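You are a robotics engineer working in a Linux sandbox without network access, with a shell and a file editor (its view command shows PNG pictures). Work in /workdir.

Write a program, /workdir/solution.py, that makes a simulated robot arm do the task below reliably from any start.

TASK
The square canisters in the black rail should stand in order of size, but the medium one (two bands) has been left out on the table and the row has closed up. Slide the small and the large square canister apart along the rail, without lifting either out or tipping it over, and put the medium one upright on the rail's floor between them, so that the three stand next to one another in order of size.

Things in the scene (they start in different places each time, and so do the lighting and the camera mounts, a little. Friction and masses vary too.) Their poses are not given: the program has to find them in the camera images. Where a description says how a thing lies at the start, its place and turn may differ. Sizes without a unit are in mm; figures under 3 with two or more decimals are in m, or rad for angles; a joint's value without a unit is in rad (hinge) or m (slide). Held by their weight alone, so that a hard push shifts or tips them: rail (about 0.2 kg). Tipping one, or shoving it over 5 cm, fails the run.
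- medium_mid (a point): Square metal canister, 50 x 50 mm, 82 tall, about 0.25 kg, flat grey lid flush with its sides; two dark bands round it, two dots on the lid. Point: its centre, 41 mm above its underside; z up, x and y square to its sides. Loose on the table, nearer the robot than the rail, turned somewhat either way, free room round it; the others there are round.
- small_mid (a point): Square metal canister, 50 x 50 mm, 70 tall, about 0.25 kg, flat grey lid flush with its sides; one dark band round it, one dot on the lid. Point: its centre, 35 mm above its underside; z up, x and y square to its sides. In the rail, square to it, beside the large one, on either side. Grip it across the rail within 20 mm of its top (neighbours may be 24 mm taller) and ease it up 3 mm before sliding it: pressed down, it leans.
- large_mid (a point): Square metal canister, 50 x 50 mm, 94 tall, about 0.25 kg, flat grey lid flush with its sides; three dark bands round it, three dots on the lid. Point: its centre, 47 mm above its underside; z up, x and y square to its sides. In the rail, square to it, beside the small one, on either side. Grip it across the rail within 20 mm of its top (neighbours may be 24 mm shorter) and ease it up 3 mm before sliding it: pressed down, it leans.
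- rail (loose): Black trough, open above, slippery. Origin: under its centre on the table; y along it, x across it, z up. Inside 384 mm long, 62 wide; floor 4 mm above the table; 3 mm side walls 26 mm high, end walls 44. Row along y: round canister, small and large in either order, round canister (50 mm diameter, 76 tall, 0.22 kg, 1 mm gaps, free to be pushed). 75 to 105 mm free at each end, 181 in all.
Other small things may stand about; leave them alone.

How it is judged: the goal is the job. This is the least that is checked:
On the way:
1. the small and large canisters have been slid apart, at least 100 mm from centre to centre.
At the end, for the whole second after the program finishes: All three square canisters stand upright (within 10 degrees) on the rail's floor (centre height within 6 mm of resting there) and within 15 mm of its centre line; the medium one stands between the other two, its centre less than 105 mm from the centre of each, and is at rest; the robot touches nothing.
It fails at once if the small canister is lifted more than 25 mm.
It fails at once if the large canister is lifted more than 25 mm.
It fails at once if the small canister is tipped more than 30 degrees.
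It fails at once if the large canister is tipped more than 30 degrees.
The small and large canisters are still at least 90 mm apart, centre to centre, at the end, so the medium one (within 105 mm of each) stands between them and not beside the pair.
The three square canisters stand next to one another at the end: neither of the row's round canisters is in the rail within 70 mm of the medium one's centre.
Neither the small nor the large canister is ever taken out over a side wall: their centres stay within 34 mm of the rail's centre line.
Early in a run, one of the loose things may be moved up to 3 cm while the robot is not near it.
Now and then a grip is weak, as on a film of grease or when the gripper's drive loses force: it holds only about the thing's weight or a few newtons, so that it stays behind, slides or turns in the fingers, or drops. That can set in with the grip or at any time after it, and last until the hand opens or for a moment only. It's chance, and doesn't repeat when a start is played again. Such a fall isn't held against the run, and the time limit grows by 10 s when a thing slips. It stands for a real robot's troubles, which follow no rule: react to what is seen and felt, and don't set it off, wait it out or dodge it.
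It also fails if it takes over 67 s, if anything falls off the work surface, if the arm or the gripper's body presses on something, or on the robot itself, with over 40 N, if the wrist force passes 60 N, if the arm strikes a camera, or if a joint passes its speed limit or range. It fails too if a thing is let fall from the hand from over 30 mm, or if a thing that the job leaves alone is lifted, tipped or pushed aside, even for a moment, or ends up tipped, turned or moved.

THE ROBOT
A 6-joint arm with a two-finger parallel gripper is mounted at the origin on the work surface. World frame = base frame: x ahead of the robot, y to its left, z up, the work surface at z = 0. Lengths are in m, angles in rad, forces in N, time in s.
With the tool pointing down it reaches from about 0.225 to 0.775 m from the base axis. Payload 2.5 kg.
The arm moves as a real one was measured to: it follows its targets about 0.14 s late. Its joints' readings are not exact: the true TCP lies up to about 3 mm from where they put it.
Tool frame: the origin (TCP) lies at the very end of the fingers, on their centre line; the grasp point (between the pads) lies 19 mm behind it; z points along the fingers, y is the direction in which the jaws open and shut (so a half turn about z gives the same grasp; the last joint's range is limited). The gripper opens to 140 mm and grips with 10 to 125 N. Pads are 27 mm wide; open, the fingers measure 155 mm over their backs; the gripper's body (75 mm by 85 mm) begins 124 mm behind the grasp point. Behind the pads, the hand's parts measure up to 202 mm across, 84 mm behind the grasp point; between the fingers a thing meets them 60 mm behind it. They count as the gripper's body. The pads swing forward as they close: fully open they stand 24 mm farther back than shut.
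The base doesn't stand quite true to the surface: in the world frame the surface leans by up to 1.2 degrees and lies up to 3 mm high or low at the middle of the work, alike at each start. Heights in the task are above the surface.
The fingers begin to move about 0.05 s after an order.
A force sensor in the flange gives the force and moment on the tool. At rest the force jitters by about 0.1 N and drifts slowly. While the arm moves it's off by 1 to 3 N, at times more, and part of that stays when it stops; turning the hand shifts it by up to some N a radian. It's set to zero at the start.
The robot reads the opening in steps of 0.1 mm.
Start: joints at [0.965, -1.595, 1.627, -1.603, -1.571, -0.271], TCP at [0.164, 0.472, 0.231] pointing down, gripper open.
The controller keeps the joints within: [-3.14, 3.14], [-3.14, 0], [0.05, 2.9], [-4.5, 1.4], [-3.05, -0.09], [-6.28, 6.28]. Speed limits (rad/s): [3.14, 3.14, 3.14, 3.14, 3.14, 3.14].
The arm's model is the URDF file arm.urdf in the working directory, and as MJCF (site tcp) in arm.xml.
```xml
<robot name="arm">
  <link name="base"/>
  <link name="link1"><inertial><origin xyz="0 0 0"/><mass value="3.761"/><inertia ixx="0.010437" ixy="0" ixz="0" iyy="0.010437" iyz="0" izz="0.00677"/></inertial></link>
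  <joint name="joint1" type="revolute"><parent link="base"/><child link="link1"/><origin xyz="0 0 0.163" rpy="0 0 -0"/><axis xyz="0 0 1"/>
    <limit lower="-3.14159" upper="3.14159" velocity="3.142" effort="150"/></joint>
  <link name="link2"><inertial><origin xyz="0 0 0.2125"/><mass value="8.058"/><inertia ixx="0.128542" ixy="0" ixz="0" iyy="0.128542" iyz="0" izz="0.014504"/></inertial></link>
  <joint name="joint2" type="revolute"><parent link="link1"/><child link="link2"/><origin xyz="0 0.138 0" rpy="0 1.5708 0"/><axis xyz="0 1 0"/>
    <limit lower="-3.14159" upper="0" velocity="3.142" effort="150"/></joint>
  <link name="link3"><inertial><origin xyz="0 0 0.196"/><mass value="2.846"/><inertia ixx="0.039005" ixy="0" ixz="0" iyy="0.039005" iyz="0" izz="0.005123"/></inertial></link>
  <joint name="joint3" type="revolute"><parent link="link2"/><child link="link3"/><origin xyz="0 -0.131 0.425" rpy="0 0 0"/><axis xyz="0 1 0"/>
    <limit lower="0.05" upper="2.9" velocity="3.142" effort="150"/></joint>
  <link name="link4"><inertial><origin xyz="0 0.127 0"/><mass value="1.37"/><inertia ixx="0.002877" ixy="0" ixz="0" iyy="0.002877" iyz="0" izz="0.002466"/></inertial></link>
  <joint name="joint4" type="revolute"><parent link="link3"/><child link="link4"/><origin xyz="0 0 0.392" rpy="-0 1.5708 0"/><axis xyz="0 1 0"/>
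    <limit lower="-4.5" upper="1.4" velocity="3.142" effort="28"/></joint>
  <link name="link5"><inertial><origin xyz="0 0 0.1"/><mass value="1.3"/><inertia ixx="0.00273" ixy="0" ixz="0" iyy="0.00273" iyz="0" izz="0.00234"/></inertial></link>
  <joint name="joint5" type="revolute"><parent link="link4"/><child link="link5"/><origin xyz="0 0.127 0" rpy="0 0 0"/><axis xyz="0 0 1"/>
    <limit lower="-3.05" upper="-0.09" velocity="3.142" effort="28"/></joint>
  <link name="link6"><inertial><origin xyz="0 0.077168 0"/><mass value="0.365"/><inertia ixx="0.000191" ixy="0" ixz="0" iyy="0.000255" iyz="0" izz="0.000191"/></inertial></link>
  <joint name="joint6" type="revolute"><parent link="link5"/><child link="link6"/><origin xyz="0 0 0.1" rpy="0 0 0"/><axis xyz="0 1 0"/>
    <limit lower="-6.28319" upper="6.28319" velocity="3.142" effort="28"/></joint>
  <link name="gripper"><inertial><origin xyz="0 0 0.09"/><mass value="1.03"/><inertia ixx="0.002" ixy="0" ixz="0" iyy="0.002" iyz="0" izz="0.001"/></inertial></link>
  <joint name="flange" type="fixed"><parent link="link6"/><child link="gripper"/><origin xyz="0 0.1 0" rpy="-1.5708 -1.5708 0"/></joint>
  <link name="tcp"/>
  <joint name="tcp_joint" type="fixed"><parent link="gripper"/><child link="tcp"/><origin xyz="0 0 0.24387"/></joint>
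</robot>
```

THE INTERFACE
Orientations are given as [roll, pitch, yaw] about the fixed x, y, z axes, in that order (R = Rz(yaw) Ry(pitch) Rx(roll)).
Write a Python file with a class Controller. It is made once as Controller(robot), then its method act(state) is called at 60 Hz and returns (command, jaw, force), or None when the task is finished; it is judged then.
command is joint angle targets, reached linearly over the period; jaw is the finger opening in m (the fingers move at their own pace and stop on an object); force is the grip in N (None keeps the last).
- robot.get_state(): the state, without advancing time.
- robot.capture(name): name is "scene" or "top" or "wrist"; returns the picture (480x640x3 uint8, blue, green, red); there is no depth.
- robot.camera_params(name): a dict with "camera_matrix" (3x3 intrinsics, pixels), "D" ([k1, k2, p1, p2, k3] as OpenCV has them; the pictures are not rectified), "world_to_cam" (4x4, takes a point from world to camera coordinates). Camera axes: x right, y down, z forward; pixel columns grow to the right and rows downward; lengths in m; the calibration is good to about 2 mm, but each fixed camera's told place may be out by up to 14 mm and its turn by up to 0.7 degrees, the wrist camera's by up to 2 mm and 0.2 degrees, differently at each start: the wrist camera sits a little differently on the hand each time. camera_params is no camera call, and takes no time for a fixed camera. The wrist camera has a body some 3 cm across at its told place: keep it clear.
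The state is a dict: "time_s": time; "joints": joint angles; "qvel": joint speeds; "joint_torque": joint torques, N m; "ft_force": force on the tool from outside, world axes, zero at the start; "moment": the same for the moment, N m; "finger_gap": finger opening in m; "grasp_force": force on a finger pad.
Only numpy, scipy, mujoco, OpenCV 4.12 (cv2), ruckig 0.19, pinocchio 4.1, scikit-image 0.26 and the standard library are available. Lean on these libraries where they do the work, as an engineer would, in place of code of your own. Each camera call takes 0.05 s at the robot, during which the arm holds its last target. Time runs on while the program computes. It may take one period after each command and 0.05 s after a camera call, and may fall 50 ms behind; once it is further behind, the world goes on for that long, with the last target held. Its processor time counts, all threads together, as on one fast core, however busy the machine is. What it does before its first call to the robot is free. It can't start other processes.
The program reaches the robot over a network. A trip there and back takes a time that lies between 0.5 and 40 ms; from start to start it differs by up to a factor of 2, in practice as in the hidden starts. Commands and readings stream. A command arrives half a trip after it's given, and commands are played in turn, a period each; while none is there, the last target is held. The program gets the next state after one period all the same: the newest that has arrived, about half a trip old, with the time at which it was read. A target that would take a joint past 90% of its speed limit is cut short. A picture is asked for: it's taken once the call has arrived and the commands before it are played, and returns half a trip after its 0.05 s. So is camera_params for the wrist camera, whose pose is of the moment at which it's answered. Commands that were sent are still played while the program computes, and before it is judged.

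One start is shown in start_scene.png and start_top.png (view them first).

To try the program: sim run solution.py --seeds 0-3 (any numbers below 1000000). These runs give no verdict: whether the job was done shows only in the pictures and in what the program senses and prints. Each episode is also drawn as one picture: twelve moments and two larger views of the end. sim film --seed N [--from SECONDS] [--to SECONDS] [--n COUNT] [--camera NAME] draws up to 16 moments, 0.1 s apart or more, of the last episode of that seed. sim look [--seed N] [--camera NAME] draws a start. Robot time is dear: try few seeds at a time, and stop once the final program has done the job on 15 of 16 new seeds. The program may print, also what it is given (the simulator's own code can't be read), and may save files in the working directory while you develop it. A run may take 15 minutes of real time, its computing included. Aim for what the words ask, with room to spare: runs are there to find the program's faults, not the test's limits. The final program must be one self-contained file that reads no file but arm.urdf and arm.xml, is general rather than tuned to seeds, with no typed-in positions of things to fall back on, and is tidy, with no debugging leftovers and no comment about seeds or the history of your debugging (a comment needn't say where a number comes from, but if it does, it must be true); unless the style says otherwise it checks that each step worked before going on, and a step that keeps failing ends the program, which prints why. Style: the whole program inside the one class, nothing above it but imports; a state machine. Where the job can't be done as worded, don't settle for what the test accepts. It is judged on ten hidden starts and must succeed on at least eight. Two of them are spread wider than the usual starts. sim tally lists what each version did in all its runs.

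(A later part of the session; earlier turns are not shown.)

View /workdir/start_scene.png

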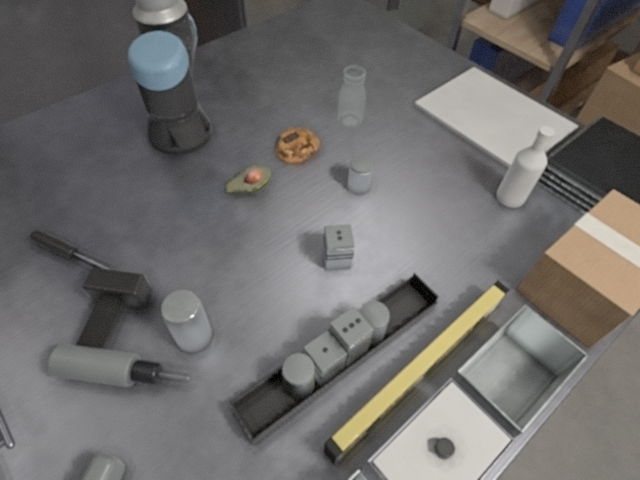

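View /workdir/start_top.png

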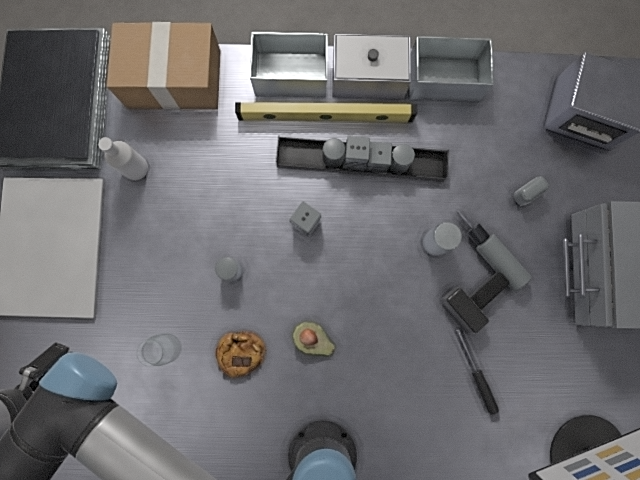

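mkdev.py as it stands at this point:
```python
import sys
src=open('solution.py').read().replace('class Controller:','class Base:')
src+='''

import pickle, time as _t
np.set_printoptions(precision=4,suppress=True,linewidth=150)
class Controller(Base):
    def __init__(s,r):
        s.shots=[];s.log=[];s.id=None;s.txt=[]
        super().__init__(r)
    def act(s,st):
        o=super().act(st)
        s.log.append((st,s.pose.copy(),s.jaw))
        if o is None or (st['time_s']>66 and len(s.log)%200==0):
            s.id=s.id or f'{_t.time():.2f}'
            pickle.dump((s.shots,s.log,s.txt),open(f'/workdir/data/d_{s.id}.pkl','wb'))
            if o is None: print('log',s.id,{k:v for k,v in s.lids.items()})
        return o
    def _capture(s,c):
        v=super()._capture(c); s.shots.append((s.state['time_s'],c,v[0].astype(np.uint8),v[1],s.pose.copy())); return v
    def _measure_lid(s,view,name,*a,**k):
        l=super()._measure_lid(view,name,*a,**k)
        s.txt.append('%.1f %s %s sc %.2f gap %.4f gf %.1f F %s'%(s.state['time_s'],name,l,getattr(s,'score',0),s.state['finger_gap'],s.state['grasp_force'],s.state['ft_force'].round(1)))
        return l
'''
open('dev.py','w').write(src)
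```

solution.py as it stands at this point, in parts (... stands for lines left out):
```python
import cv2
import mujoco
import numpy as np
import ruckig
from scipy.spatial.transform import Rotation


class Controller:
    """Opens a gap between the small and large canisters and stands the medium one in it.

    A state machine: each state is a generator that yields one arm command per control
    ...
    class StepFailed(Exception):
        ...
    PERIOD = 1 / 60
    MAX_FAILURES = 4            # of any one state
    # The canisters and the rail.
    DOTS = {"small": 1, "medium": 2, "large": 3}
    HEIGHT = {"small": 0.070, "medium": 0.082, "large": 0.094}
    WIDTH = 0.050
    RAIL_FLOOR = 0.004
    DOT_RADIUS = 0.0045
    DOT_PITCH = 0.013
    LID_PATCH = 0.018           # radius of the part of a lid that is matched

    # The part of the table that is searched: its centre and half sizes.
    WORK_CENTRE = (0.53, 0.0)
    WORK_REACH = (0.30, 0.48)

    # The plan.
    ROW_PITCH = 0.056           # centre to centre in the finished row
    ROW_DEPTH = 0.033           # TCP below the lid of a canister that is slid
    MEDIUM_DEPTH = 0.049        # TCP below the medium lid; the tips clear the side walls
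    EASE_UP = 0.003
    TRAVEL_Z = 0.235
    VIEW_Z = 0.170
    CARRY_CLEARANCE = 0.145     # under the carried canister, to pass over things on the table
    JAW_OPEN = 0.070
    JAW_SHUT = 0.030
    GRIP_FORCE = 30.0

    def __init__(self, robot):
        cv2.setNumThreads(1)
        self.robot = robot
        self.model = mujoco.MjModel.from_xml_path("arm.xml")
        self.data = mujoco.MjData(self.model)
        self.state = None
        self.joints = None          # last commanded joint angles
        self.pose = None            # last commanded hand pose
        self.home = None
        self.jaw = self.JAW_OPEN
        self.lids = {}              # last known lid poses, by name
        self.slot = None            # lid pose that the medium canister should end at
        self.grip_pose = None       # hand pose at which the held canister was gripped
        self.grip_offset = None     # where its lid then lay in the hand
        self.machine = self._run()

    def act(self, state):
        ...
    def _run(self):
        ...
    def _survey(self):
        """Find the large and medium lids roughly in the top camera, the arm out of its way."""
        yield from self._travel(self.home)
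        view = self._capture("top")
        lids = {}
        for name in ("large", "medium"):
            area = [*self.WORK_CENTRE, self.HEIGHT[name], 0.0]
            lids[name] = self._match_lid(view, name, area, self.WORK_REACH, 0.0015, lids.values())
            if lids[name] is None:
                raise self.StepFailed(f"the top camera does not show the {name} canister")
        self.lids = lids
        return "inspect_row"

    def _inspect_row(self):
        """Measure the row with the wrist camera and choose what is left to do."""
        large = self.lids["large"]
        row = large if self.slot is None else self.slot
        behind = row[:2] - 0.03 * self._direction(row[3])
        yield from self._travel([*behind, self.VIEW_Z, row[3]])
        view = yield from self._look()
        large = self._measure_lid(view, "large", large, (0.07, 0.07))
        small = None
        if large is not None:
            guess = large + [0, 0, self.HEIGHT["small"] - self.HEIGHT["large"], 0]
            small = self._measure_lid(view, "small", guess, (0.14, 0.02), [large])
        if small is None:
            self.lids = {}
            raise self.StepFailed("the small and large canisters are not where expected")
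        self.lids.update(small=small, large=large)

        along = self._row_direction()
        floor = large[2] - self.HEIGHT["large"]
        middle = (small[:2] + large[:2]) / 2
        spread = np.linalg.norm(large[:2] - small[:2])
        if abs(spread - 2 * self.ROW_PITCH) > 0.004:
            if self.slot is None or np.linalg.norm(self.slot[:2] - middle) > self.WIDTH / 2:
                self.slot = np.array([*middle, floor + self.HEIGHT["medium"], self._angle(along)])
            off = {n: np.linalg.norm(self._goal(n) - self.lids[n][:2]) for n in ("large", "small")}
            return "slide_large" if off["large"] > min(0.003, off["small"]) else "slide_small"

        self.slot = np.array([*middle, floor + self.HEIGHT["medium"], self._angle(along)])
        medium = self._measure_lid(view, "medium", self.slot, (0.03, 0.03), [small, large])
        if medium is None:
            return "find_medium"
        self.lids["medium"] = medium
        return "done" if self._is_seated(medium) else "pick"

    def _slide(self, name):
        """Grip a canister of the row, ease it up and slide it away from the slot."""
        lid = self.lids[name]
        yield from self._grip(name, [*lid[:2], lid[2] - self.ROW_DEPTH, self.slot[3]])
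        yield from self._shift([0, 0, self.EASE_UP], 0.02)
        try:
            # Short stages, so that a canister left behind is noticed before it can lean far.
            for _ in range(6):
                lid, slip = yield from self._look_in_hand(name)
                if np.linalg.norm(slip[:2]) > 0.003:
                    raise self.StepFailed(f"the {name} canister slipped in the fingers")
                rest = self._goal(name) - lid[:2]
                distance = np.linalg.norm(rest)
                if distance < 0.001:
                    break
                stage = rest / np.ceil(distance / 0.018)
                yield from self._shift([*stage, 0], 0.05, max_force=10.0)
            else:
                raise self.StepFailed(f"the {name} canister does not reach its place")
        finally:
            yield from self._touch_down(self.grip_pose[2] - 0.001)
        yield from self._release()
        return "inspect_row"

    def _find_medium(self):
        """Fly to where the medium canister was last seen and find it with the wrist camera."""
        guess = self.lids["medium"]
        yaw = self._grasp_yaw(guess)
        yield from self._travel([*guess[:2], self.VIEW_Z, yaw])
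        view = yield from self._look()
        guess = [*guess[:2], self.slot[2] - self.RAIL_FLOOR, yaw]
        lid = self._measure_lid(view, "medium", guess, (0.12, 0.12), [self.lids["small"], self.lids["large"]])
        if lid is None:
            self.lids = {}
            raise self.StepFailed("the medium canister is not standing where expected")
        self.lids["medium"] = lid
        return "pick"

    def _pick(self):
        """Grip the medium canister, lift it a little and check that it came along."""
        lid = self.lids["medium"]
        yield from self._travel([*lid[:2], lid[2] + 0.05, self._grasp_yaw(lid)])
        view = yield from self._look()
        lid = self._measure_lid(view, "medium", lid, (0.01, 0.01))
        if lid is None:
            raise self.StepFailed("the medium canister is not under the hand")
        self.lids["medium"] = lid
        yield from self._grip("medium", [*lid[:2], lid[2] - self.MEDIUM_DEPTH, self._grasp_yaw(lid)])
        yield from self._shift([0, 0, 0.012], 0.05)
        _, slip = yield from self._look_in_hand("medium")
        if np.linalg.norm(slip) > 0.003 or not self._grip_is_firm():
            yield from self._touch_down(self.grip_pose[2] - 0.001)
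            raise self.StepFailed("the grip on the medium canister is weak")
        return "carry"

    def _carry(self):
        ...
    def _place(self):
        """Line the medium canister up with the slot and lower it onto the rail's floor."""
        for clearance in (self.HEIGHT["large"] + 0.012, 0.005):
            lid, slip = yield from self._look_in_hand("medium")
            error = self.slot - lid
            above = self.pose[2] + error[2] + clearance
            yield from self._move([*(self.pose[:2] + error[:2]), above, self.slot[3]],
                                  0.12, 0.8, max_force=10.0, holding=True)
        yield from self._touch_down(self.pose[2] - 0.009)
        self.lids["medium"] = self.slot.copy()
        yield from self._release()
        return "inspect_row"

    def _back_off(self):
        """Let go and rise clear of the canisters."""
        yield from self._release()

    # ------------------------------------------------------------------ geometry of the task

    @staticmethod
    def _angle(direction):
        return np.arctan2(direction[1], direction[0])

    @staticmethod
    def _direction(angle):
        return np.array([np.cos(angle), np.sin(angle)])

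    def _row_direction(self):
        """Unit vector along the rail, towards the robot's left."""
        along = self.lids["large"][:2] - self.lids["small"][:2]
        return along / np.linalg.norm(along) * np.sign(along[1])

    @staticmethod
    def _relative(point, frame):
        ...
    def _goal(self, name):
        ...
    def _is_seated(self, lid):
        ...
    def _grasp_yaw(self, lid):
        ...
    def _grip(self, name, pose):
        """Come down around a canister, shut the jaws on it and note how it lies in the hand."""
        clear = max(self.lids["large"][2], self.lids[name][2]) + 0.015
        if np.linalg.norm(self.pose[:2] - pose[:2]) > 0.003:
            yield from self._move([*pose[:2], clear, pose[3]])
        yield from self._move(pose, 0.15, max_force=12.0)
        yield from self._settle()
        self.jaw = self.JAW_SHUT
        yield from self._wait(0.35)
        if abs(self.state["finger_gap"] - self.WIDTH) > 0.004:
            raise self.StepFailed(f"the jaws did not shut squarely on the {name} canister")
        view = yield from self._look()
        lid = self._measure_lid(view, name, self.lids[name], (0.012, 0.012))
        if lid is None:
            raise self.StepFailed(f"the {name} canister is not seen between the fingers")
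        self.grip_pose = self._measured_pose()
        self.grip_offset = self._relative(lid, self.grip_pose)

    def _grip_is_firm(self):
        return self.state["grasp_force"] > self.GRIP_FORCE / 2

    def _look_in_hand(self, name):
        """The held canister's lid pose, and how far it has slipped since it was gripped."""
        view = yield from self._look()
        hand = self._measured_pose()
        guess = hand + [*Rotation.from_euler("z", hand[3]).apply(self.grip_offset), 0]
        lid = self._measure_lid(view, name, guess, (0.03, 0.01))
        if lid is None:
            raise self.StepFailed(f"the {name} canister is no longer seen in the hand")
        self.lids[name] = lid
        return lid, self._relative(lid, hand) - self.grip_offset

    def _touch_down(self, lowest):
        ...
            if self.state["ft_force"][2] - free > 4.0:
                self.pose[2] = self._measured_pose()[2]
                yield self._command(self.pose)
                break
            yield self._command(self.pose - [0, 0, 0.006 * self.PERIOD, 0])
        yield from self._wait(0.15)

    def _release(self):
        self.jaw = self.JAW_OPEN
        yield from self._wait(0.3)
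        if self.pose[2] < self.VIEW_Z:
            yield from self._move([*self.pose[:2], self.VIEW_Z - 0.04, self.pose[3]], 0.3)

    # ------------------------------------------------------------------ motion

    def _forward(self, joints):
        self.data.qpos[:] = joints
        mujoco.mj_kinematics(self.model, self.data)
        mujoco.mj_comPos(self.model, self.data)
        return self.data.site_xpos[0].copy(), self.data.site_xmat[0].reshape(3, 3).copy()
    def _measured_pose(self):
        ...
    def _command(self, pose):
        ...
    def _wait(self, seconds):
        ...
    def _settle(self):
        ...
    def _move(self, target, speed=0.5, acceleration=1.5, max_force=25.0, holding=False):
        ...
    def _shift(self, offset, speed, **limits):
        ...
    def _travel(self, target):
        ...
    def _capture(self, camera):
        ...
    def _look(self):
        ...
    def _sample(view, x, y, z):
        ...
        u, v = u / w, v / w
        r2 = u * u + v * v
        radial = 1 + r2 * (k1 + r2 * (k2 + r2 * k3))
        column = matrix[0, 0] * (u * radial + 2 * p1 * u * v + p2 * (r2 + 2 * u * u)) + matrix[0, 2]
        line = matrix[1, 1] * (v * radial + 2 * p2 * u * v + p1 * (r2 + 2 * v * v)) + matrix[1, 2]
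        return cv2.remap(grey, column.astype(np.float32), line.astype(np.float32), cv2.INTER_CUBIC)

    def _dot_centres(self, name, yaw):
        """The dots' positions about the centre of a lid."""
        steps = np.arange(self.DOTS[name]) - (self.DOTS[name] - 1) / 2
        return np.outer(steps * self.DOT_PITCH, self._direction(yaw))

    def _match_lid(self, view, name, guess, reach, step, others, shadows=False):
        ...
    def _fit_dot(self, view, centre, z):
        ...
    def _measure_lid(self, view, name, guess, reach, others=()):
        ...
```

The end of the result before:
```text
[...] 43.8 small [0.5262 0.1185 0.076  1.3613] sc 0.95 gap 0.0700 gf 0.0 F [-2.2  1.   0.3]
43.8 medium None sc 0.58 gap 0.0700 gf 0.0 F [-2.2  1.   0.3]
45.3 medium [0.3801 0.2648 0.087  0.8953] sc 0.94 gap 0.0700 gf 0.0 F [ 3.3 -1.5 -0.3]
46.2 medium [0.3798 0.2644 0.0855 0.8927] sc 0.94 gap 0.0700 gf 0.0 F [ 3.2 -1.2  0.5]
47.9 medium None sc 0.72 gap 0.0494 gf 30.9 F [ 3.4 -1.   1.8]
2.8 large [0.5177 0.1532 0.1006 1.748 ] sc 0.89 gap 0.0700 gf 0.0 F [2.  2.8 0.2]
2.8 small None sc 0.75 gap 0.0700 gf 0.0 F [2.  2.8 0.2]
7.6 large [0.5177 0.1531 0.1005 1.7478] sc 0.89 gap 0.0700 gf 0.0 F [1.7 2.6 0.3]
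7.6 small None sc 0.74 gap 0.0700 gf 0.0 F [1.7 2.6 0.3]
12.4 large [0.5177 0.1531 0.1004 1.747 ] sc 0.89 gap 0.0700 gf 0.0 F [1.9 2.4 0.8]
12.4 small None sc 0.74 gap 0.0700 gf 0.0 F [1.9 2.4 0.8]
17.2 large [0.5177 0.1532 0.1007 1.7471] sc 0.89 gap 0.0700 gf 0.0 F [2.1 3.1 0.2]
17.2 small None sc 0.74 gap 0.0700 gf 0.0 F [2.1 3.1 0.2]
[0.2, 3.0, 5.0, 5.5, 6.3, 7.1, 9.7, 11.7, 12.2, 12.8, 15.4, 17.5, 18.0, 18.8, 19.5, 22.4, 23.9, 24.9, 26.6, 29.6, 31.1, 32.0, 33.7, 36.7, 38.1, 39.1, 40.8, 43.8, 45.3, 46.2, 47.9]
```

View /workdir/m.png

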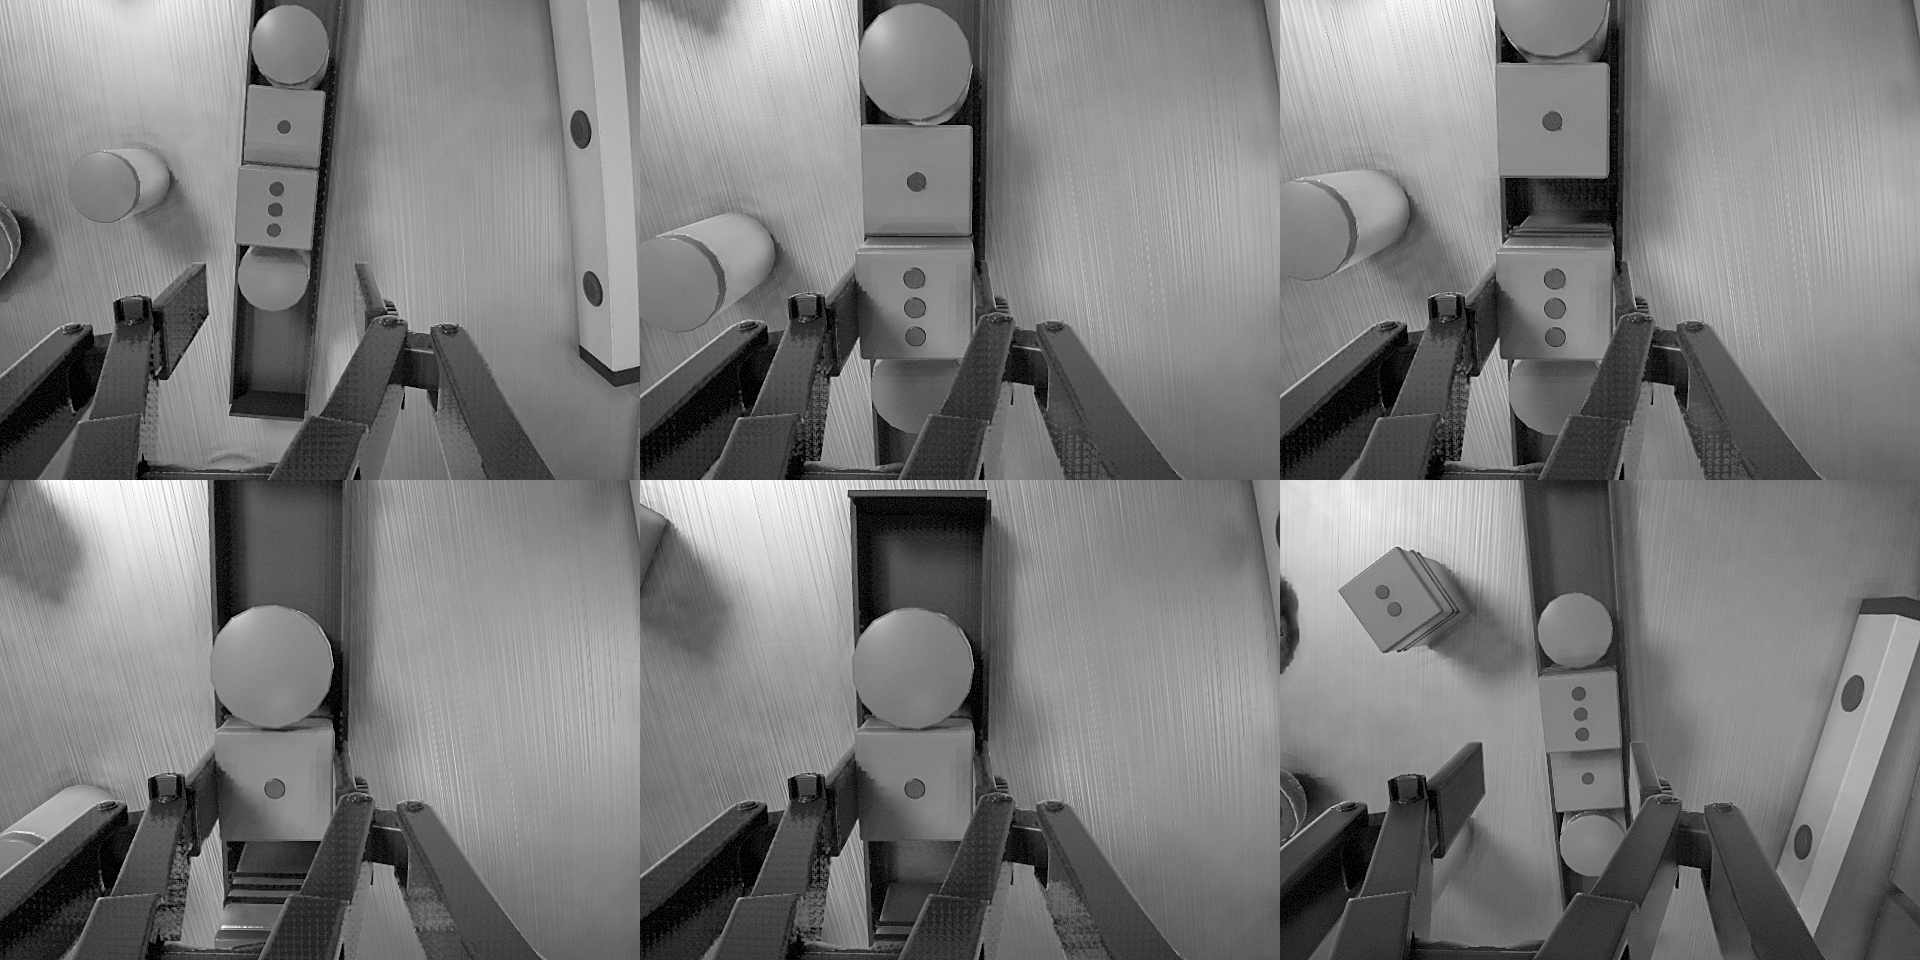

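```bash
cd /workdir; cat > t6.py <<'E'
import pickle,glob,cv2,numpy as np,time
from solution import Controller
from scipy.cluster.hierarchy import fclusterdata
np.set_printoptions(precision=4,suppress=True,linewidth=150)
c=Controller(None)
def dots(view,centre,z,reach=.14,step=.001):
    g=np.arange(-reach,reach,step);x,y=np.meshgrid(centre[0]+g,centre[1]+g)
    plane=np.log(np.maximum(c._sample(view,x,y,z),8))
    u,v=np.meshgrid(*[np.arange(-6,7)*step]*2)
    t=np.clip((np.hypot(u,v)-.0045)/.0015+.5,0,1).astype(np.float32)
    s=cv2.matchTemplate(plane,t,cv2.TM_CCOEFF_NORMED)
    pk=(s==cv2.dilate(s,np.ones((7,7))))&(s>.6)
    out=[]
    for i,j in zip(*np.nonzero(pk)):
        p=np.array([x[i+6,j+6],y[i+6,j+6]])
        angles = np.linspace(0, 2 * np.pi, 40, endpoint=False)
        circle = np.c_[np.cos(angles), np.sin(angles), np.ones_like(angles)]
        radii = np.linspace(0.5, 1.5, 44) * .0045
        for _ in range(3):
            rays = c._sample(view, p[0] + np.outer(circle[:, 0], radii),p[1] + np.outer(circle[:, 1], radii), z)
            rise = np.diff(rays, axis=1)
            weight = np.maximum(rise - 0.4 * rise.max(axis=1, keepdims=True), 1e-9)
            outline = weight @ (radii[1:] + radii[:-1]) / 2 / weight.sum(axis=1)
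            f=np.linalg.lstsq(circle, outline, rcond=None)[0];p=p+f[:2]
        out.append((s[i,j],f[2]*1e3,np.std(circle@f-outline)*1e3,np.median(rays[:,0]/np.maximum(rays[:,-1],1))))
    return out
A=[];ims=[]
for f in sorted(glob.glob('data/d_*')):
    for t,cam,im,P,pose in pickle.load(open(f,'rb'))[0][:19]:
        if cam=='wrist':
            t0=time.time();o=dots((im.astype(np.float32),P),pose,.087);print('%.1f %.3f'%(t,time.time()-t0),' | '.join('%.2f r%.1f e%.2f c%.2f'%k for k in sorted(o)[::-1][:7]),len(o))
cv2.imwrite('m.png',im)
E
python t6.py
```

View /workdir/m.png

```text
2.8 0.017 0.93 r4.7 e0.10 c0.62 | 0.93 r4.6 e0.11 c0.63 | 0.93 r4.6 e0.10 c0.64 | 0.92 r4.3 e0.10 c0.65 | 0.87 r4.6 e0.13 c0.72 | 0.81 r4.8 e0.13 c0.76 | 0.67 r4.8 e0.74 c0.41 15
7.6 0.010 0.94 r4.7 e0.12 c0.64 | 0.93 r4.7 e0.10 c0.62 | 0.93 r4.6 e0.13 c0.65 | 0.92 r4.3 e0.09 c0.66 | 0.87 r4.6 e0.13 c0.72 | 0.83 r4.8 e0.13 c0.75 | 0.67 r4.8 e0.72 c0.44 15
12.4 0.008 0.94 r4.7 e0.10 c0.62 | 0.94 r4.6 e0.13 c0.64 | 0.93 r4.6 e0.10 c0.65 | 0.92 r4.3 e0.10 c0.66 | 0.87 r4.6 e0.14 c0.72 | 0.83 r4.8 e0.10 c0.76 | 0.67 r4.8 e0.77 c0.40 14
17.2 0.008 0.94 r4.6 e0.12 c0.65 | 0.93 r4.7 e0.09 c0.62 | 0.93 r4.6 e0.10 c0.64 | 0.92 r4.3 e0.10 c0.66 | 0.87 r4.6 e0.13 c0.71 | 0.82 r4.8 e0.13 c0.75 | 0.68 r4.6 e0.79 c0.39 14
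3.0 0.012 0.93 r4.6 e0.17 c0.61 | 0.93 r4.8 e0.20 c0.55 | 0.92 r4.2 e0.15 c0.58 | 0.90 r4.7 e0.11 c0.58 | 0.70 r4.9 e0.71 c0.10 | 0.67 r4.5 e0.87 c0.17 | 0.67 r4.5 e0.75 c0.11 15
5.0 0.007 0.89 r4.1 e0.15 c0.55 | 0.75 r4.6 e0.84 c0.10 | 0.74 r4.9 e0.19 c0.65 | 0.67 r5.0 e0.09 c0.68 | 0.63 r4.6 e0.72 c0.82 | 0.63 r4.9 e0.10 c0.70 | 0.61 r4.7 e0.70 c0.37 7
5.5 0.006 0.89 r4.1 e0.11 c0.57 | 0.78 r4.9 e0.17 c0.64 | 0.73 r4.7 e0.85 c0.05 | 0.62 r4.6 e0.71 c0.83 | 0.62 r5.1 e0.12 c0.67 | 0.60 r4.6 e0.66 c0.32 6
6.3 0.007 0.87 r4.2 e0.14 c0.60 | 0.76 r4.5 e0.69 c0.08 | 0.74 r4.6 e0.77 c0.08 | 0.73 r5.0 e0.14 c0.68 | 0.69 r4.9 e0.13 c0.66 | 0.66 r4.9 e0.15 c0.68 | 0.60 r4.8 e0.82 c0.29 7
7.1 0.006 0.89 r4.1 e0.14 c0.62 | 0.73 r5.0 e0.16 c0.67 | 0.72 r4.6 e0.79 c0.08 | 0.69 r4.9 e0.12 c0.65 | 0.64 r4.9 e0.14 c0.69 5
9.7 0.009 0.93 r4.2 e0.12 c0.57 | 0.87 r4.8 e0.14 c0.66 | 0.87 r4.7 e0.11 c0.68 | 0.83 r4.9 e0.10 c0.66 | 0.66 r4.4 e0.90 c0.14 | 0.65 r4.3 e0.72 c0.39 | 0.64 r4.9 e0.72 c0.15 12
11.7 0.007 0.89 r4.1 e0.14 c0.60 | 0.78 r4.9 e0.16 c0.65 | 0.73 r5.1 e0.09 c0.68 | 0.69 r4.5 e0.84 c0.05 | 0.63 r4.5 e0.63 c0.83 | 0.61 r4.9 e0.53 c0.24 | 0.60 r4.9 e0.10 c0.71 7
12.2 0.006 0.90 r4.2 e0.16 c0.61 | 0.75 r5.0 e0.16 c0.65 | 0.73 r4.5 e0.79 c0.07 | 0.66 r5.1 e0.10 c0.68 | 0.62 r4.6 e0.68 c0.82 5
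12.8 0.006 0.89 r4.1 e0.14 c0.61 | 0.76 r5.0 e0.17 c0.65 | 0.72 r4.6 e0.84 c0.10 | 0.67 r5.1 e0.10 c0.68 | 0.65 r4.7 e0.71 c0.83 5
15.4 0.009 0.93 r4.2 e0.12 c0.56 | 0.88 r4.7 e0.13 c0.67 | 0.85 r4.9 e0.09 c0.66 | 0.84 r4.8 e0.19 c0.66 | 0.68 r4.3 e0.77 c0.14 | 0.66 r4.4 e0.83 c0.40 | 0.64 r4.9 e0.89 c0.14 10
17.5 0.006 0.77 r4.2 e0.17 c0.70 | 0.67 r4.7 e0.70 c0.23 | 0.64 r4.9 e0.67 c0.14 | 0.63 r3.7 e0.98 c0.35 4
18.0 0.007 0.78 r4.3 e0.15 c0.70 | 0.64 r4.8 e0.72 c0.12 | 0.64 r4.6 e0.74 c0.14 | 0.62 r4.5 e0.82 c0.14 | 0.61 r3.7 e0.85 c0.39 | 0.61 r4.3 e0.68 c0.06 6
18.8 0.006 0.79 r4.3 e0.17 c0.70 | 0.64 r5.0 e0.80 c0.09 | 0.63 r4.7 e0.81 c0.12 3
19.5 0.007 0.76 r4.3 e0.18 c0.69 | 0.63 r4.8 e0.61 c0.13 | 0.61 r4.3 e0.72 c0.27 | 0.61 r4.9 e0.67 c0.21 4
22.4 0.009 0.90 r4.7 e0.12 c0.67 | 0.90 r4.2 e0.14 c0.59 | 0.85 r4.8 e0.20 c0.66 | 0.81 r4.9 e0.11 c0.66 | 0.69 r4.7 e0.78 c0.15 | 0.68 r4.3 e0.84 c0.12 | 0.65 r4.4 e0.75 c0.42 9
23.9 0.008 0.95 r4.5 e0.19 c0.51 | 0.92 r4.5 e0.11 c0.48 | 0.71 r4.6 e0.57 c0.10 | 0.69 r4.9 e0.58 c0.25 | 0.66 r4.9 e0.58 c0.45 | 0.65 r4.2 e0.99 c0.50 | 0.62 r4.6 e0.59 c0.45 7
24.9 0.007 0.91 r4.5 e0.13 c0.47 | 0.86 r4.5 e0.13 c0.45 | 0.66 r4.6 e0.60 c0.35 | 0.63 r4.5 e0.81 c0.33 | 0.62 r4.2 e0.80 c0.60 | 0.61 r4.6 e0.72 c0.51 6
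26.6 0.007 0.83 r4.4 e0.36 c0.27 | 0.83 r4.5 e0.16 c0.51 | 0.63 r4.5 e0.83 c0.34 3
```

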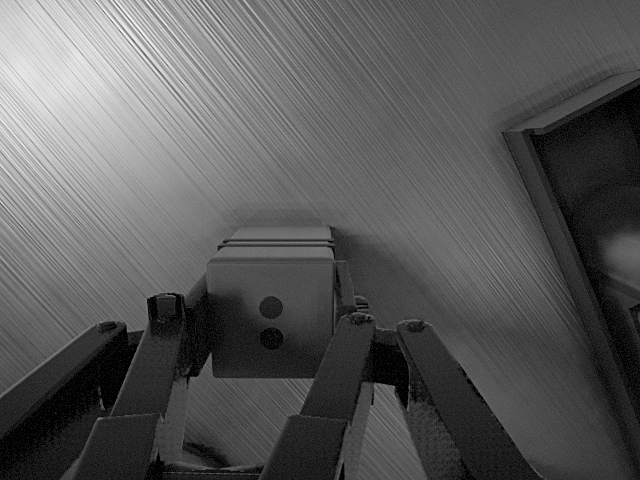

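```bash
cd /workdir; cat > t6.py <<'E'
import pickle,glob,cv2,numpy as np,time
from solution import Controller
c=Controller(None)
def dots(view,centre,z,reach=.14,step=.0008):
    g=np.arange(-reach,reach,step);x,y=np.meshgrid(centre[0]+g,centre[1]+g)
    plane=c._sample(view,x,y,z)
    gx,gy=cv2.Sobel(plane,-1,1,0),cv2.Sobel(plane,-1,0,1);n=np.hypot(gx,gy)+8
    u,v=np.meshgrid(*[np.arange(-8,9)*step]*2);r=np.hypot(u,v)+1e-9
    w=np.exp(-((r-.0047)/.0007)**2);w/=w.sum()
    s=cv2.filter2D(gx/n,-1,w*u/r)+cv2.filter2D(gy/n,-1,w*v/r)
    pk=(s==cv2.dilate(s,np.ones((9,9))))&(s>.35)
    out=[]
    for i,j in zip(*np.nonzero(pk)):
        p=np.array([x[i,j],y[i,j]])
        angles = np.linspace(0, 2 * np.pi, 40, endpoint=False)
        circle = np.c_[np.cos(angles), np.sin(angles), np.ones_like(angles)]
        radii = np.linspace(0.5, 1.5, 44) * .0045
        for _ in range(3):
            rays = c._sample(view, p[0] + np.outer(circle[:, 0], radii),p[1] + np.outer(circle[:, 1], radii), z)
            rise = np.diff(rays, axis=1)
            weight = np.maximum(rise - 0.4 * rise.max(axis=1, keepdims=True), 1e-9)
            outline = weight @ (radii[1:] + radii[:-1]) / 2 / weight.sum(axis=1)
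            f=np.linalg.lstsq(circle, outline, rcond=None)[0];p=p+f[:2]
        out.append((s[i,j],f[2]*1e3,np.std(circle@f-outline)*1e3))
    return out
for f in sorted(glob.glob('data/d_*')):
    for t,cam,im,P,pose in pickle.load(open(f,'rb'))[0][:23]:
        if cam=='wrist':
            t0=time.time();o=dots((cv2.GaussianBlur(im.astype(np.float32),(0,0),.8),P),pose,.087);print('%.1f %.3f'%(t,time.time()-t0),' | '.join('%.2f r%.1f e%.2f'%k for k in sorted(o)[::-1][:8]),len(o))
E
python t6.py
```

```text
2.8 0.085 0.93 r4.7 e0.12 | 0.93 r4.6 e0.08 | 0.93 r4.7 e0.09 | 0.92 r4.6 e0.11 | 0.91 r4.3 e0.10 | 0.89 r4.8 e0.11 | 0.75 r4.8 e0.68 | 0.75 r4.8 e0.69 156
7.6 0.073 0.93 r4.7 e0.11 | 0.93 r4.6 e0.09 | 0.93 r4.7 e0.10 | 0.92 r4.6 e0.11 | 0.91 r4.3 e0.10 | 0.90 r4.8 e0.10 | 0.75 r4.8 e0.65 | 0.71 r4.7 e0.72 146
12.4 0.070 0.93 r4.7 e0.11 | 0.93 r4.6 e0.09 | 0.93 r4.7 e0.09 | 0.92 r4.6 e0.11 | 0.91 r4.3 e0.11 | 0.89 r4.8 e0.10 | 0.76 r4.7 e0.73 | 0.76 r4.8 e0.67 151
17.2 0.067 0.93 r4.7 e0.11 | 0.93 r4.6 e0.09 | 0.93 r4.7 e0.09 | 0.92 r4.6 e0.11 | 0.91 r4.3 e0.11 | 0.89 r4.8 e0.10 | 0.75 r4.7 e0.67 | 0.75 r4.6 e0.78 143
3.0 0.090 0.94 r4.7 e0.11 | 0.93 r4.8 e0.18 | 0.93 r4.6 e0.14 | 0.88 r4.2 e0.13 | 0.75 r4.9 e0.60 | 0.72 r5.0 e0.94 | 0.71 r4.5 e0.81 | 0.70 r4.6 e0.89 192
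5.0 0.060 0.86 r4.2 e0.12 | 0.82 r5.0 e0.21 | 0.80 r5.0 e0.09 | 0.79 r4.7 e0.69 | 0.72 r4.7 e0.69 | 0.71 r5.1 e0.08 | 0.65 r5.1 e0.70 | 0.65 r4.4 e0.83 115
5.5 0.060 0.85 r4.1 e0.11 | 0.85 r5.0 e0.16 | 0.79 r5.0 e0.09 | 0.78 r4.9 e0.68 | 0.73 r5.2 e0.08 | 0.69 r4.9 e0.63 | 0.66 r4.8 e0.73 | 0.64 r4.6 e0.49 117
6.3 0.057 0.86 r4.9 e0.07 | 0.84 r4.2 e0.14 | 0.79 r4.6 e0.66 | 0.78 r4.8 e0.78 | 0.78 r5.0 e0.09 | 0.75 r5.1 e0.12 | 0.67 r4.7 e0.62 | 0.66 r4.7 e0.71 108
7.1 0.056 0.86 r4.9 e0.09 | 0.85 r4.1 e0.12 | 0.79 r5.0 e0.10 | 0.77 r4.6 e0.76 | 0.75 r5.1 e0.13 | 0.66 r4.8 e0.72 | 0.65 r4.4 e0.76 | 0.65 r4.5 e0.72 106
9.7 0.089 0.93 r4.7 e0.11 | 0.93 r4.8 e0.12 | 0.91 r4.9 e0.09 | 0.89 r4.2 e0.10 | 0.75 r4.6 e0.67 | 0.74 r4.8 e0.64 | 0.70 r4.7 e0.69 | 0.69 r4.3 e0.81 194
11.7 0.060 0.87 r4.2 e0.15 | 0.87 r5.0 e0.14 | 0.84 r5.0 e0.08 | 0.77 r5.1 e0.08 | 0.76 r4.5 e0.74 | 0.65 r4.8 e0.57 | 0.65 r4.8 e0.50 | 0.64 r5.0 e0.74 117
12.2 0.061 0.88 r4.2 e0.12 | 0.83 r5.0 e0.15 | 0.77 r4.7 e0.67 | 0.76 r5.0 e0.08 | 0.74 r5.2 e0.08 | 0.64 r4.8 e0.78 | 0.64 r4.9 e0.81 | 0.64 r4.1 e0.80 125
12.8 0.058 0.85 r4.1 e0.10 | 0.81 r5.0 e0.17 | 0.79 r5.0 e0.08 | 0.78 r4.7 e0.71 | 0.74 r5.2 e0.08 | 0.69 r4.8 e0.60 | 0.67 r4.9 e0.82 | 0.66 r4.9 e0.76 113
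15.4 0.089 0.91 r4.9 e0.09 | 0.91 r4.8 e0.15 | 0.91 r4.8 e0.12 | 0.90 r4.2 e0.10 | 0.75 r4.8 e0.58 | 0.74 r4.5 e0.68 | 0.72 r4.5 e0.84 | 0.68 r5.1 e0.51 196
17.5 0.059 0.84 r4.3 e0.17 | 0.70 r5.0 e0.64 | 0.67 r4.9 e0.75 | 0.64 r4.5 e0.71 | 0.63 r4.9 e0.72 | 0.61 r4.4 e0.79 | 0.59 r4.7 e0.60 | 0.59 r5.0 e0.77 111
18.0 0.062 0.85 r4.3 e0.16 | 0.68 r4.9 e0.76 | 0.65 r4.6 e0.62 | 0.65 r5.0 e0.67 | 0.64 r4.8 e0.67 | 0.62 r4.6 e0.88 | 0.61 r4.5 e0.66 | 0.60 r4.7 e0.67 126
18.8 0.057 0.84 r4.3 e0.18 | 0.69 r4.6 e0.74 | 0.68 r4.9 e0.66 | 0.68 r4.7 e0.78 | 0.65 r4.5 e0.74 | 0.64 r4.7 e0.82 | 0.64 r4.6 e0.66 | 0.62 r4.6 e0.68 110
19.5 0.053 0.84 r4.3 e0.18 | 0.69 r4.9 e0.76 | 0.68 r4.5 e0.57 | 0.65 r5.0 e0.60 | 0.64 r4.5 e0.94 | 0.64 r4.1 e0.81 | 0.60 r4.8 e0.65 | 0.60 r4.8 e0.68 102
22.4 0.087 0.93 r4.9 e0.10 | 0.91 r4.8 e0.09 | 0.91 r4.8 e0.16 | 0.88 r4.2 e0.13 | 0.74 r4.8 e0.62 | 0.74 r4.6 e0.66 | 0.72 r4.6 e0.88 | 0.71 r5.1 e0.79 194
23.9 0.068 0.93 r4.5 e0.13 | 0.92 r4.5 e0.08 | 0.77 r5.1 e0.62 | 0.76 r5.3 e0.68 | 0.74 r4.6 e0.59 | 0.69 r4.6 e0.56 | 0.68 r4.8 e0.71 | 0.66 r5.0 e0.61 140
24.9 0.064 0.91 r4.5 e0.10 | 0.90 r4.5 e0.12 | 0.77 r4.9 e0.59 | 0.74 r4.8 e0.59 | 0.66 r4.5 e0.82 | 0.63 r4.6 e0.58 | 0.62 r4.6 e0.99 | 0.62 r4.7 e0.72 135
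26.6 0.044 0.88 r4.6 e0.11 | 0.84 r4.6 e0.11 | 0.67 r5.1 e0.71 | 0.58 r5.1 e0.64 | 0.58 r4.3 e0.85 | 0.57 r4.9 e0.64 | 0.57 r4.2 e0.92 | 0.56 r5.2 e0.58 74
29.6 0.085 0.92 r4.9 e0.09 | 0.92 r4.8 e0.14 | 0.92 r4.8 e0.09 | 0.88 r4.2 e0.10 | 0.73 r4.6 e0.84 | 0.73 r4.5 e0.68 | 0.72 r4.8 e0.71 | 0.72 r4.9 e0.86 179
31.1 0.063 0.92 r4.5 e0.13 | 0.91 r4.5 e0.08 | 0.77 r4.5 e0.56 | 0.76 r5.0 e0.53 | 0.73 r5.3 e0.54 | 0.65 r4.6 e0.79 | 0.64 r4.5 e0.89 | 0.64 r4.9 e0.62 125
32.0 0.064 0.91 r4.5 e0.10 | 0.90 r4.6 e0.13 | 0.77 r4.9 e0.60 | 0.76 r5.0 e0.60 | 0.64 r4.6 e0.83 | 0.63 r4.8 e0.75 | 0.63 r4.8 e0.69 | 0.62 r4.8 e0.72 128
33.7 0.047 0.86 r4.6 e0.13 | 0.83 r4.5 e0.13 | 0.64 r4.3 e0.91 | 0.63 r5.1 e0.87 | 0.60 r4.9 e0.68 | 0.58 r4.4 e0.81 | 0.57 r4.5 e0.89 | 0.57 r4.6 e0.79 81
```

```bash
cd /workdir; python - <<'E'
s=open('solution.py').read()
def rep(a,b):
    global s
    assert s.count(a)==1,a
    s=s.replace(a,b)
def between(a,b,new):
    global s
    i=s.index(a); j=s.index(b,i) if b else len(s)
    s=s[:i]+new+s[j:]
rep('from scipy.spatial.transform','from scipy.cluster.hierarchy import fclusterdata\nfrom scipy.spatial.transform')
between('    def _dot_centres',None,'''    def _spot_lids(self, view):
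        """Rough poses of the large and medium lids in the top picture, by template matching."""
        step, patch = 0.0015, 0.018
        x, y = np.meshgrid(np.arange(*self.WORK_X, step), np.arange(*self.WORK_Y, step))
        plane = np.maximum(self._sample(view, x, y, self.HEIGHT["large"]), 1.0)
        u, v = np.meshgrid(*[np.linspace(-patch, patch, 2 * round(patch / step) + 1)] * 2)
        mask = np.hypot(u, v) <= patch
        weights = (mask / mask.sum()).astype(np.float32)
        mean = cv2.filter2D(plane, -1, weights)
        deviation = np.sqrt(np.maximum(cv2.filter2D(plane * plane, -1, weights) - mean * mean, 0))
        yaws = np.radians(np.arange(0, 180, 12))
        lids = {}
        for name in ("large", "medium"):
            places = (np.arange(self.DOTS[name]) - (self.DOTS[name] - 1) / 2) * self.DOT_PITCH
            matches = []
            for yaw in yaws:
                dots = sum(np.clip((self.DOT_RADIUS - np.hypot(u - a, v - b)) / (2 * step) + 0.5, 0, 1)
                           for a, b in np.outer(places, self._direction(yaw)))
                spread = dots[mask].std()
                kernel = (weights * (dots[mask].mean() - dots) / spread).astype(np.float32)
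                matches.append(cv2.filter2D(plane, -1, kernel))
            # A normalised correlation, except that faint patterns score low.
            score = np.max(matches, axis=0) / np.maximum(deviation, 0.2 * spread * mean)
            for other in lids.values():
                score[np.hypot(x - other[0], y - other[1]) < 0.7 * self.WIDTH] = 0
            best = np.unravel_index(score.argmax(), score.shape)
            if score[best] < 0.8:
                raise self.StepFailed(f"the top camera does not show the {name} canister standing")
            yaw = yaws[np.argmax([match[best] for match in matches])]
            lids[name] = np.array([x[best], y[best], self.HEIGHT[name], yaw])
        return lids

    def _fit_dot(self, view, centre, z):
        """The centre of the circle that fits a dot's outline, or None if it is not round."""
        angles = np.linspace(0, 2 * np.pi, 40, endpoint=False)
        circle = np.c_[np.cos(angles), np.sin(angles), np.ones_like(angles)]
        radii = np.linspace(0.5, 1.5, 44) * self.DOT_RADIUS
        for _ in range(3):
            rays = self._sample(view, centre[0] + np.outer(circle[:, 0], radii),
                                centre[1] + np.outer(circle[:, 1], radii), z)
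            rise = np.diff(rays, axis=1)
            weight = np.maximum(rise - 0.4 * rise.max(axis=1, keepdims=True), 1e-9)
            outline = weight @ (radii[1:] + radii[:-1]) / 2 / weight.sum(axis=1)
            fit = np.linalg.lstsq(circle, outline, rcond=None)[0]
            centre = centre + fit[:2]
        return centre if np.std(circle @ fit - outline) < 0.00036 else None

    def _find_dots(self, view, centre, reach):
        """Centres of the dark dots around a point, on the level plane through it."""
        step = 0.0008
        span = np.arange(-reach, reach, step)
        x, y = np.meshgrid(centre[0] + span, centre[1] + span)
        plane = self._sample(view, x, y, centre[2])
        # Only the gradient's direction counts, so shadows and highlights matter little.
        dx, dy = cv2.Sobel(plane, -1, 1, 0), cv2.Sobel(plane, -1, 0, 1)
        length = np.hypot(dx, dy) + 6.0
        u, v = np.meshgrid(*[np.arange(-8, 9) * step] * 2)
        radius = np.hypot(u, v) + 1e-9
        ring = np.exp(-((radius - self.DOT_RADIUS) / step) ** 2)
        ring /= ring.sum() * radius
        score = cv2.filter2D(dx / length, -1, ring * u) + cv2.filter2D(dy / length, -1, ring * v)
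        peaks = (score > 0.5) & (score == cv2.dilate(score, np.ones((9, 9))))
        dots = (self._fit_dot(view, point, centre[2]) for point in np.c_[x[peaks], y[peaks]])
        return np.array([dot for dot in dots if dot is not None])

    def _measure_lid(self, view, name, guess, reach, heights=(0.0,)):
        """A lid's pose from a wrist picture, within `reach` (along, across) of a guess, or None.

        `heights` are tried in turn, relative to the guess. The spacing of the dots then gives
        the true height; a lid with one dot keeps the guessed height and yaw.
        """
        view = cv2.GaussianBlur(view[0], (0, 0), 0.8), view[1]
        eye = np.linalg.inv(view[1]["world_to_cam"])[:3, 3]
        for z in guess[2] + np.array(heights):
            dots = self._find_dots(view, [*guess[:2], z], np.hypot(*reach) + self.WIDTH / 2)
            labels = (fclusterdata(dots, 1.4 * self.DOT_PITCH, "distance") if len(dots) > 1
                      else np.ones(len(dots)))
            for label in np.unique(labels):
                group = dots[labels == label]
                if len(group) != self.DOTS[name]:
                    continue
                lid = np.array([*group.mean(axis=0), z, guess[3]])
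                if len(group) > 1:
                    span = max((a - b for a in group for b in group), key=np.linalg.norm)
                    scale = self.DOT_PITCH * (len(group) - 1) / np.linalg.norm(span)
                    lid = np.array([*(eye + scale * (lid[:3] - eye)), self._angle(span) % np.pi])
                if np.all(np.abs(self._relative(lid, guess)) < (*reach, 0.1)):
                    return lid
        return None
''')
between('        view = self._capture("top")','        return "inspect_row"','        self.lids = self._spot_lids(self._capture("top"))\n')
between('    # The part of the table','    # The plan','''    # The part of the table that is searched.
    WORK_X = (0.22, 0.84)
    WORK_Y = (-0.50, 0.50)

''')
rep('    LID_PATCH = 0.018           # radius of the part of a lid that is matched\n','')
rep(', (0.14, 0.02), [large])',', (0.14, 0.02))')
rep('(0.03, 0.03), [small, large])','(0.03, 0.03))')
rep('''guess = [*guess[:2], self.slot[2] - self.RAIL_FLOOR, yaw]''','''guess = np.array([*guess[:2], self.slot[2] - self.RAIL_FLOOR, yaw])''')
rep('(0.12, 0.12), [self.lids["small"], self.lids["large"]])','(0.12, 0.12))')
rep('guess, (0.03, 0.01))','guess, (0.03, 0.01), heights=(0.0, -0.03))')
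rep('GRIP_FORCE = 30.0','GRIP_FORCE = 22.0')
between('        try:\n            # Short','        yield from self._release()\n        return "inspect_row"','''        # Short stages, so that a canister left behind is noticed before it can lean far.
        for _ in range(6):
            lid, slip = yield from self._look_in_hand()
            if np.linalg.norm(slip[:2]) > 0.003:
                raise self.StepFailed(f"the {name} canister slipped in the fingers")
            rest = self._goal(name) - lid[:2]
            distance = np.linalg.norm(rest)
            if distance < 0.001:
                break
            stage = rest / np.ceil(distance / 0.018)
            yield from self._shift([*stage, 0], 0.05, max_force=10.0)
        else:
            raise self.StepFailed(f"the {name} canister does not reach its place")
        yield from self._touch_down(self.grip_pose[2] - 0.001)
''')
s=s.replace('self._look_in_hand("medium")','self._look_in_hand()')
rep('''            yield from self._touch_down(self.grip_pose[2] - 0.001)
            raise''','            raise')
rep('''            error = self.slot - lid
''','''            if abs(slip[0]) > 0.005:
                raise self.StepFailed("the medium canister has turned in the fingers")
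            error = self.slot - lid
''')
between('    def _back_off','    # -----','''    def _back_off(self):
        """Stand whatever is still in the hand on firm ground, let go and rise."""
        yield from self._settle()
        if self.held and abs(self.state["finger_gap"] - self.WIDTH) < 0.008:
            if self.held == "medium" and self.pose[2] > self.grip_pose[2] + 0.02:
                height = self.grip_pose[2] + self.CARRY_CLEARANCE
                for point in ([*self.pose[:2], height, self.pose[3]],
                              [*self.grip_pose[:2], height, self.grip_pose[3]],
                              self.grip_pose + [0, 0, 0.04, 0]):
                    yield from self._move(point, 0.25, 0.8, max_force=np.inf)
                self.lids["medium"][:2] = self.grip_pose[:2]
            yield from self._touch_down(self.grip_pose[2] - 0.001)
        yield from self._release()

''')
rep('''        self.grip_pose = None       # hand pose at which the held canister was gripped''','''        self.held = None            # name of the canister in the hand
        self.grip_pose = None       # hand pose at which it was gripped''')
rep('''        self.grip_pose = self._measured_pose()
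''','''        self.held = name
        self.grip_pose = self._measured_pose()
''')
rep('def _look_in_hand(self, name):','def _look_in_hand(self):')
rep('''        view = yield from self._look()
        hand =''','''        name = self.held
        view = yield from self._look()
        hand =''')
between('    def _release','    # -----','''    def _release(self):
        """Open the jaws and rise until the fingertips are clear of the row."""
        self.jaw, self.held = self.JAW_OPEN, None
        yield from self._wait(0.3)
        yield from self._move([*self.pose[:2], max(self.pose[2], self.CLEAR_Z), self.pose[3]],
                              0.4, max_force=np.inf)

''')
rep('    VIEW_Z = 0.170\n','    VIEW_Z = 0.170\n    CLEAR_Z = 0.150\n')
open('solution.py','w').write(s)
E
python - <<'E'
import pickle,glob,numpy as np,cv2,time,sys
sys.path.insert(0,'/workdir')
from solution import Controller
P=pickle.load(open(glob.glob('/workdir/data/p0*')[0],'rb'))['top'][1]
c=Controller(None)
for i in list(range(1,9))+list(range(10,42)):
    l=c._spot_lids((cv2.imread(f'/workdir/pics/look_{i}.png',0).astype(np.float32),P));print(i,l['large'][:2].round(2),l['medium'][:2].round(2),end='; ')
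E
python mkdev.py; sim run dev.py --seeds 0-3
```

```text
1 [0.52 0.04] [0.39 0.28]; 2 [0.52 0.15] [0.37 0.21]; 3 [ 0.6  -0.11] [0.54 0.09]; 4 [ 0.59 -0.09] [0.47 0.05]; 5 [0.68 0.07] [ 0.46 -0.32]; 6 [ 0.63 -0.06] [ 0.56 -0.28]; 7 [0.54 0.03] [ 0.55 -0.28]; 8 [0.53 0.07] [ 0.51 -0.26]; 10 [ 0.6  -0.02] [ 0.49 -0.04]; 11 [ 0.65 -0.09] [0.51 0.22]; 12 [ 0.67 -0.05] [0.59 0.06]; 13 [ 0.49 -0.06] [0.43 0.23]; 14 [0.66 0.07] [0.55 0.13]; 15 [0.69 0.08] [0.54 0.28]; 16 [ 0.66 -0.07] [ 0.45 -0.32]; 17 [ 0.66 -0.06] [ 0.51 -0.21]; 18 [ 0.58 -0.12] [0.48 0.18]; 19 [ 0.55 -0.08] [ 0.45 -0.32]; 20 [ 0.56 -0.01] [0.47 0.11]; 21 [ 0.51 -0.02] [0.35 0.26]; 22 [0.67 0.01] [0.51 0.05]; 23 [ 0.58 -0.03] [0.4  0.33]; 24 [ 0.61 -0.08] [0.49 0.07]; 25 [0.61 0.09] [ 0.51 -0.24]; 26 [ 0.55 -0.1 ] [0.38 0.24]; 27 [ 0.57 -0.17] [ 0.45 -0.06]; 28 [ 0.66 -0.09] [0.51 0.17]; 29 [ 0.67 -0.09] [ 0.53 -0.31]; 30 [ 0.7  -0.08] [ 0.44 -0.15]; 31 [ 0.52 -0.09] [0.44 0.15]; 32 [0.54 0.08] [ 0.53 -0.24]; 33 [ 0.5  -0.05] [0.39 0.24]; 34 [ 0.6  -0.05] [ 0.47 -0.1 ]; 35 [0.68 0.06] [ 0.36 -0.27]; 36 [0.63 0.1 ] [ 0.5  -0.01]; 37 [0.53 0.03] [ 0.42 -0.13]; 38 [0.6  0.07] [0.43 0.2 ]; 39 [ 0.67 -0.15] [0.51 0.18]; 40 [ 0.68 -0.15] [ 0.39 -0.31]; 41 [0.53 0.1 ] [ 0.44 -0.12]; seed 0: ran (31.1 s, 0.84 s of it while the program computed)
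  peaks (forces smoothed over 0.04 s; joint_speed as a share of its limit): {'wrist_N': 13.89, 'joint_speed': 0.65}
  printed:
    29.5 s: the three canisters stand in order in the rail.
    log 1799217618.04 {'large': array([0.5048, 0.0084, 0.1005, 1.3802]), 'medium': array([0.516 , 0.0623, 0.088 , 1.3697]), 'small': array([0.5265, 0.1182, 0.0765, 1.3802])}
seed 1: ran (29.74 s, 0.73 s of it while the program computed)
  peaks (forces smoothed over 0.04 s; joint_speed as a share of its limit): {'wrist_N': 5.98, 'joint_speed': 0.65}
  printed:
    28.2 s: the three canisters stand in order in the rail.
    log 1799217621.10 {'large': array([0.5135, 0.1825, 0.0991, 1.7442]), 'medium': array([0.5239, 0.1281, 0.0898, 1.7425]), 'small': array([0.5322, 0.0714, 0.0751, 1.7442])}
seed 2: ran (31.24 s, 0.86 s of it while the program computed)
  peaks (forces smoothed over 0.04 s; joint_speed as a share of its limit): {'wrist_N': 4.9, 'joint_speed': 0.54}
  printed:
    29.7 s: the three canisters stand in order in the rail.
    log 1799217618.23 {'large': array([ 0.5959, -0.1422,  0.1003,  1.4049]), 'medium': array([ 0.6064, -0.0874,  0.089 ,  1.4048]), 'small': array([ 0.6144, -0.0328,  0.0763,  1.4049])}
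seed 3: ran (30.23 s, 0.86 s of it while the program computed)
  peaks (forces smoothed over 0.04 s; joint_speed as a share of its limit): {'wrist_N': 5.75, 'joint_speed': 0.6}
  printed:
    28.7 s: the three canisters stand in order in the rail.
    log 1799217617.21 {'large': array([ 0.5669, -0.0945,  0.101 ,  1.6026]), 'medium': array([ 0.5655, -0.0396,  0.0887,  1.6111]), 'small': array([0.5631, 0.0171, 0.077 , 1.6026])}
seed 0 drawn, picture: /workdir/pics/film_9_0.png
seed 1 drawn, picture: /workdir/pics/film_9_1.png
seed 2 drawn, picture: /workdir/pics/film_9_2.png
seed 3 drawn, picture: /workdir/pics/film_9_3.png
4 run
```

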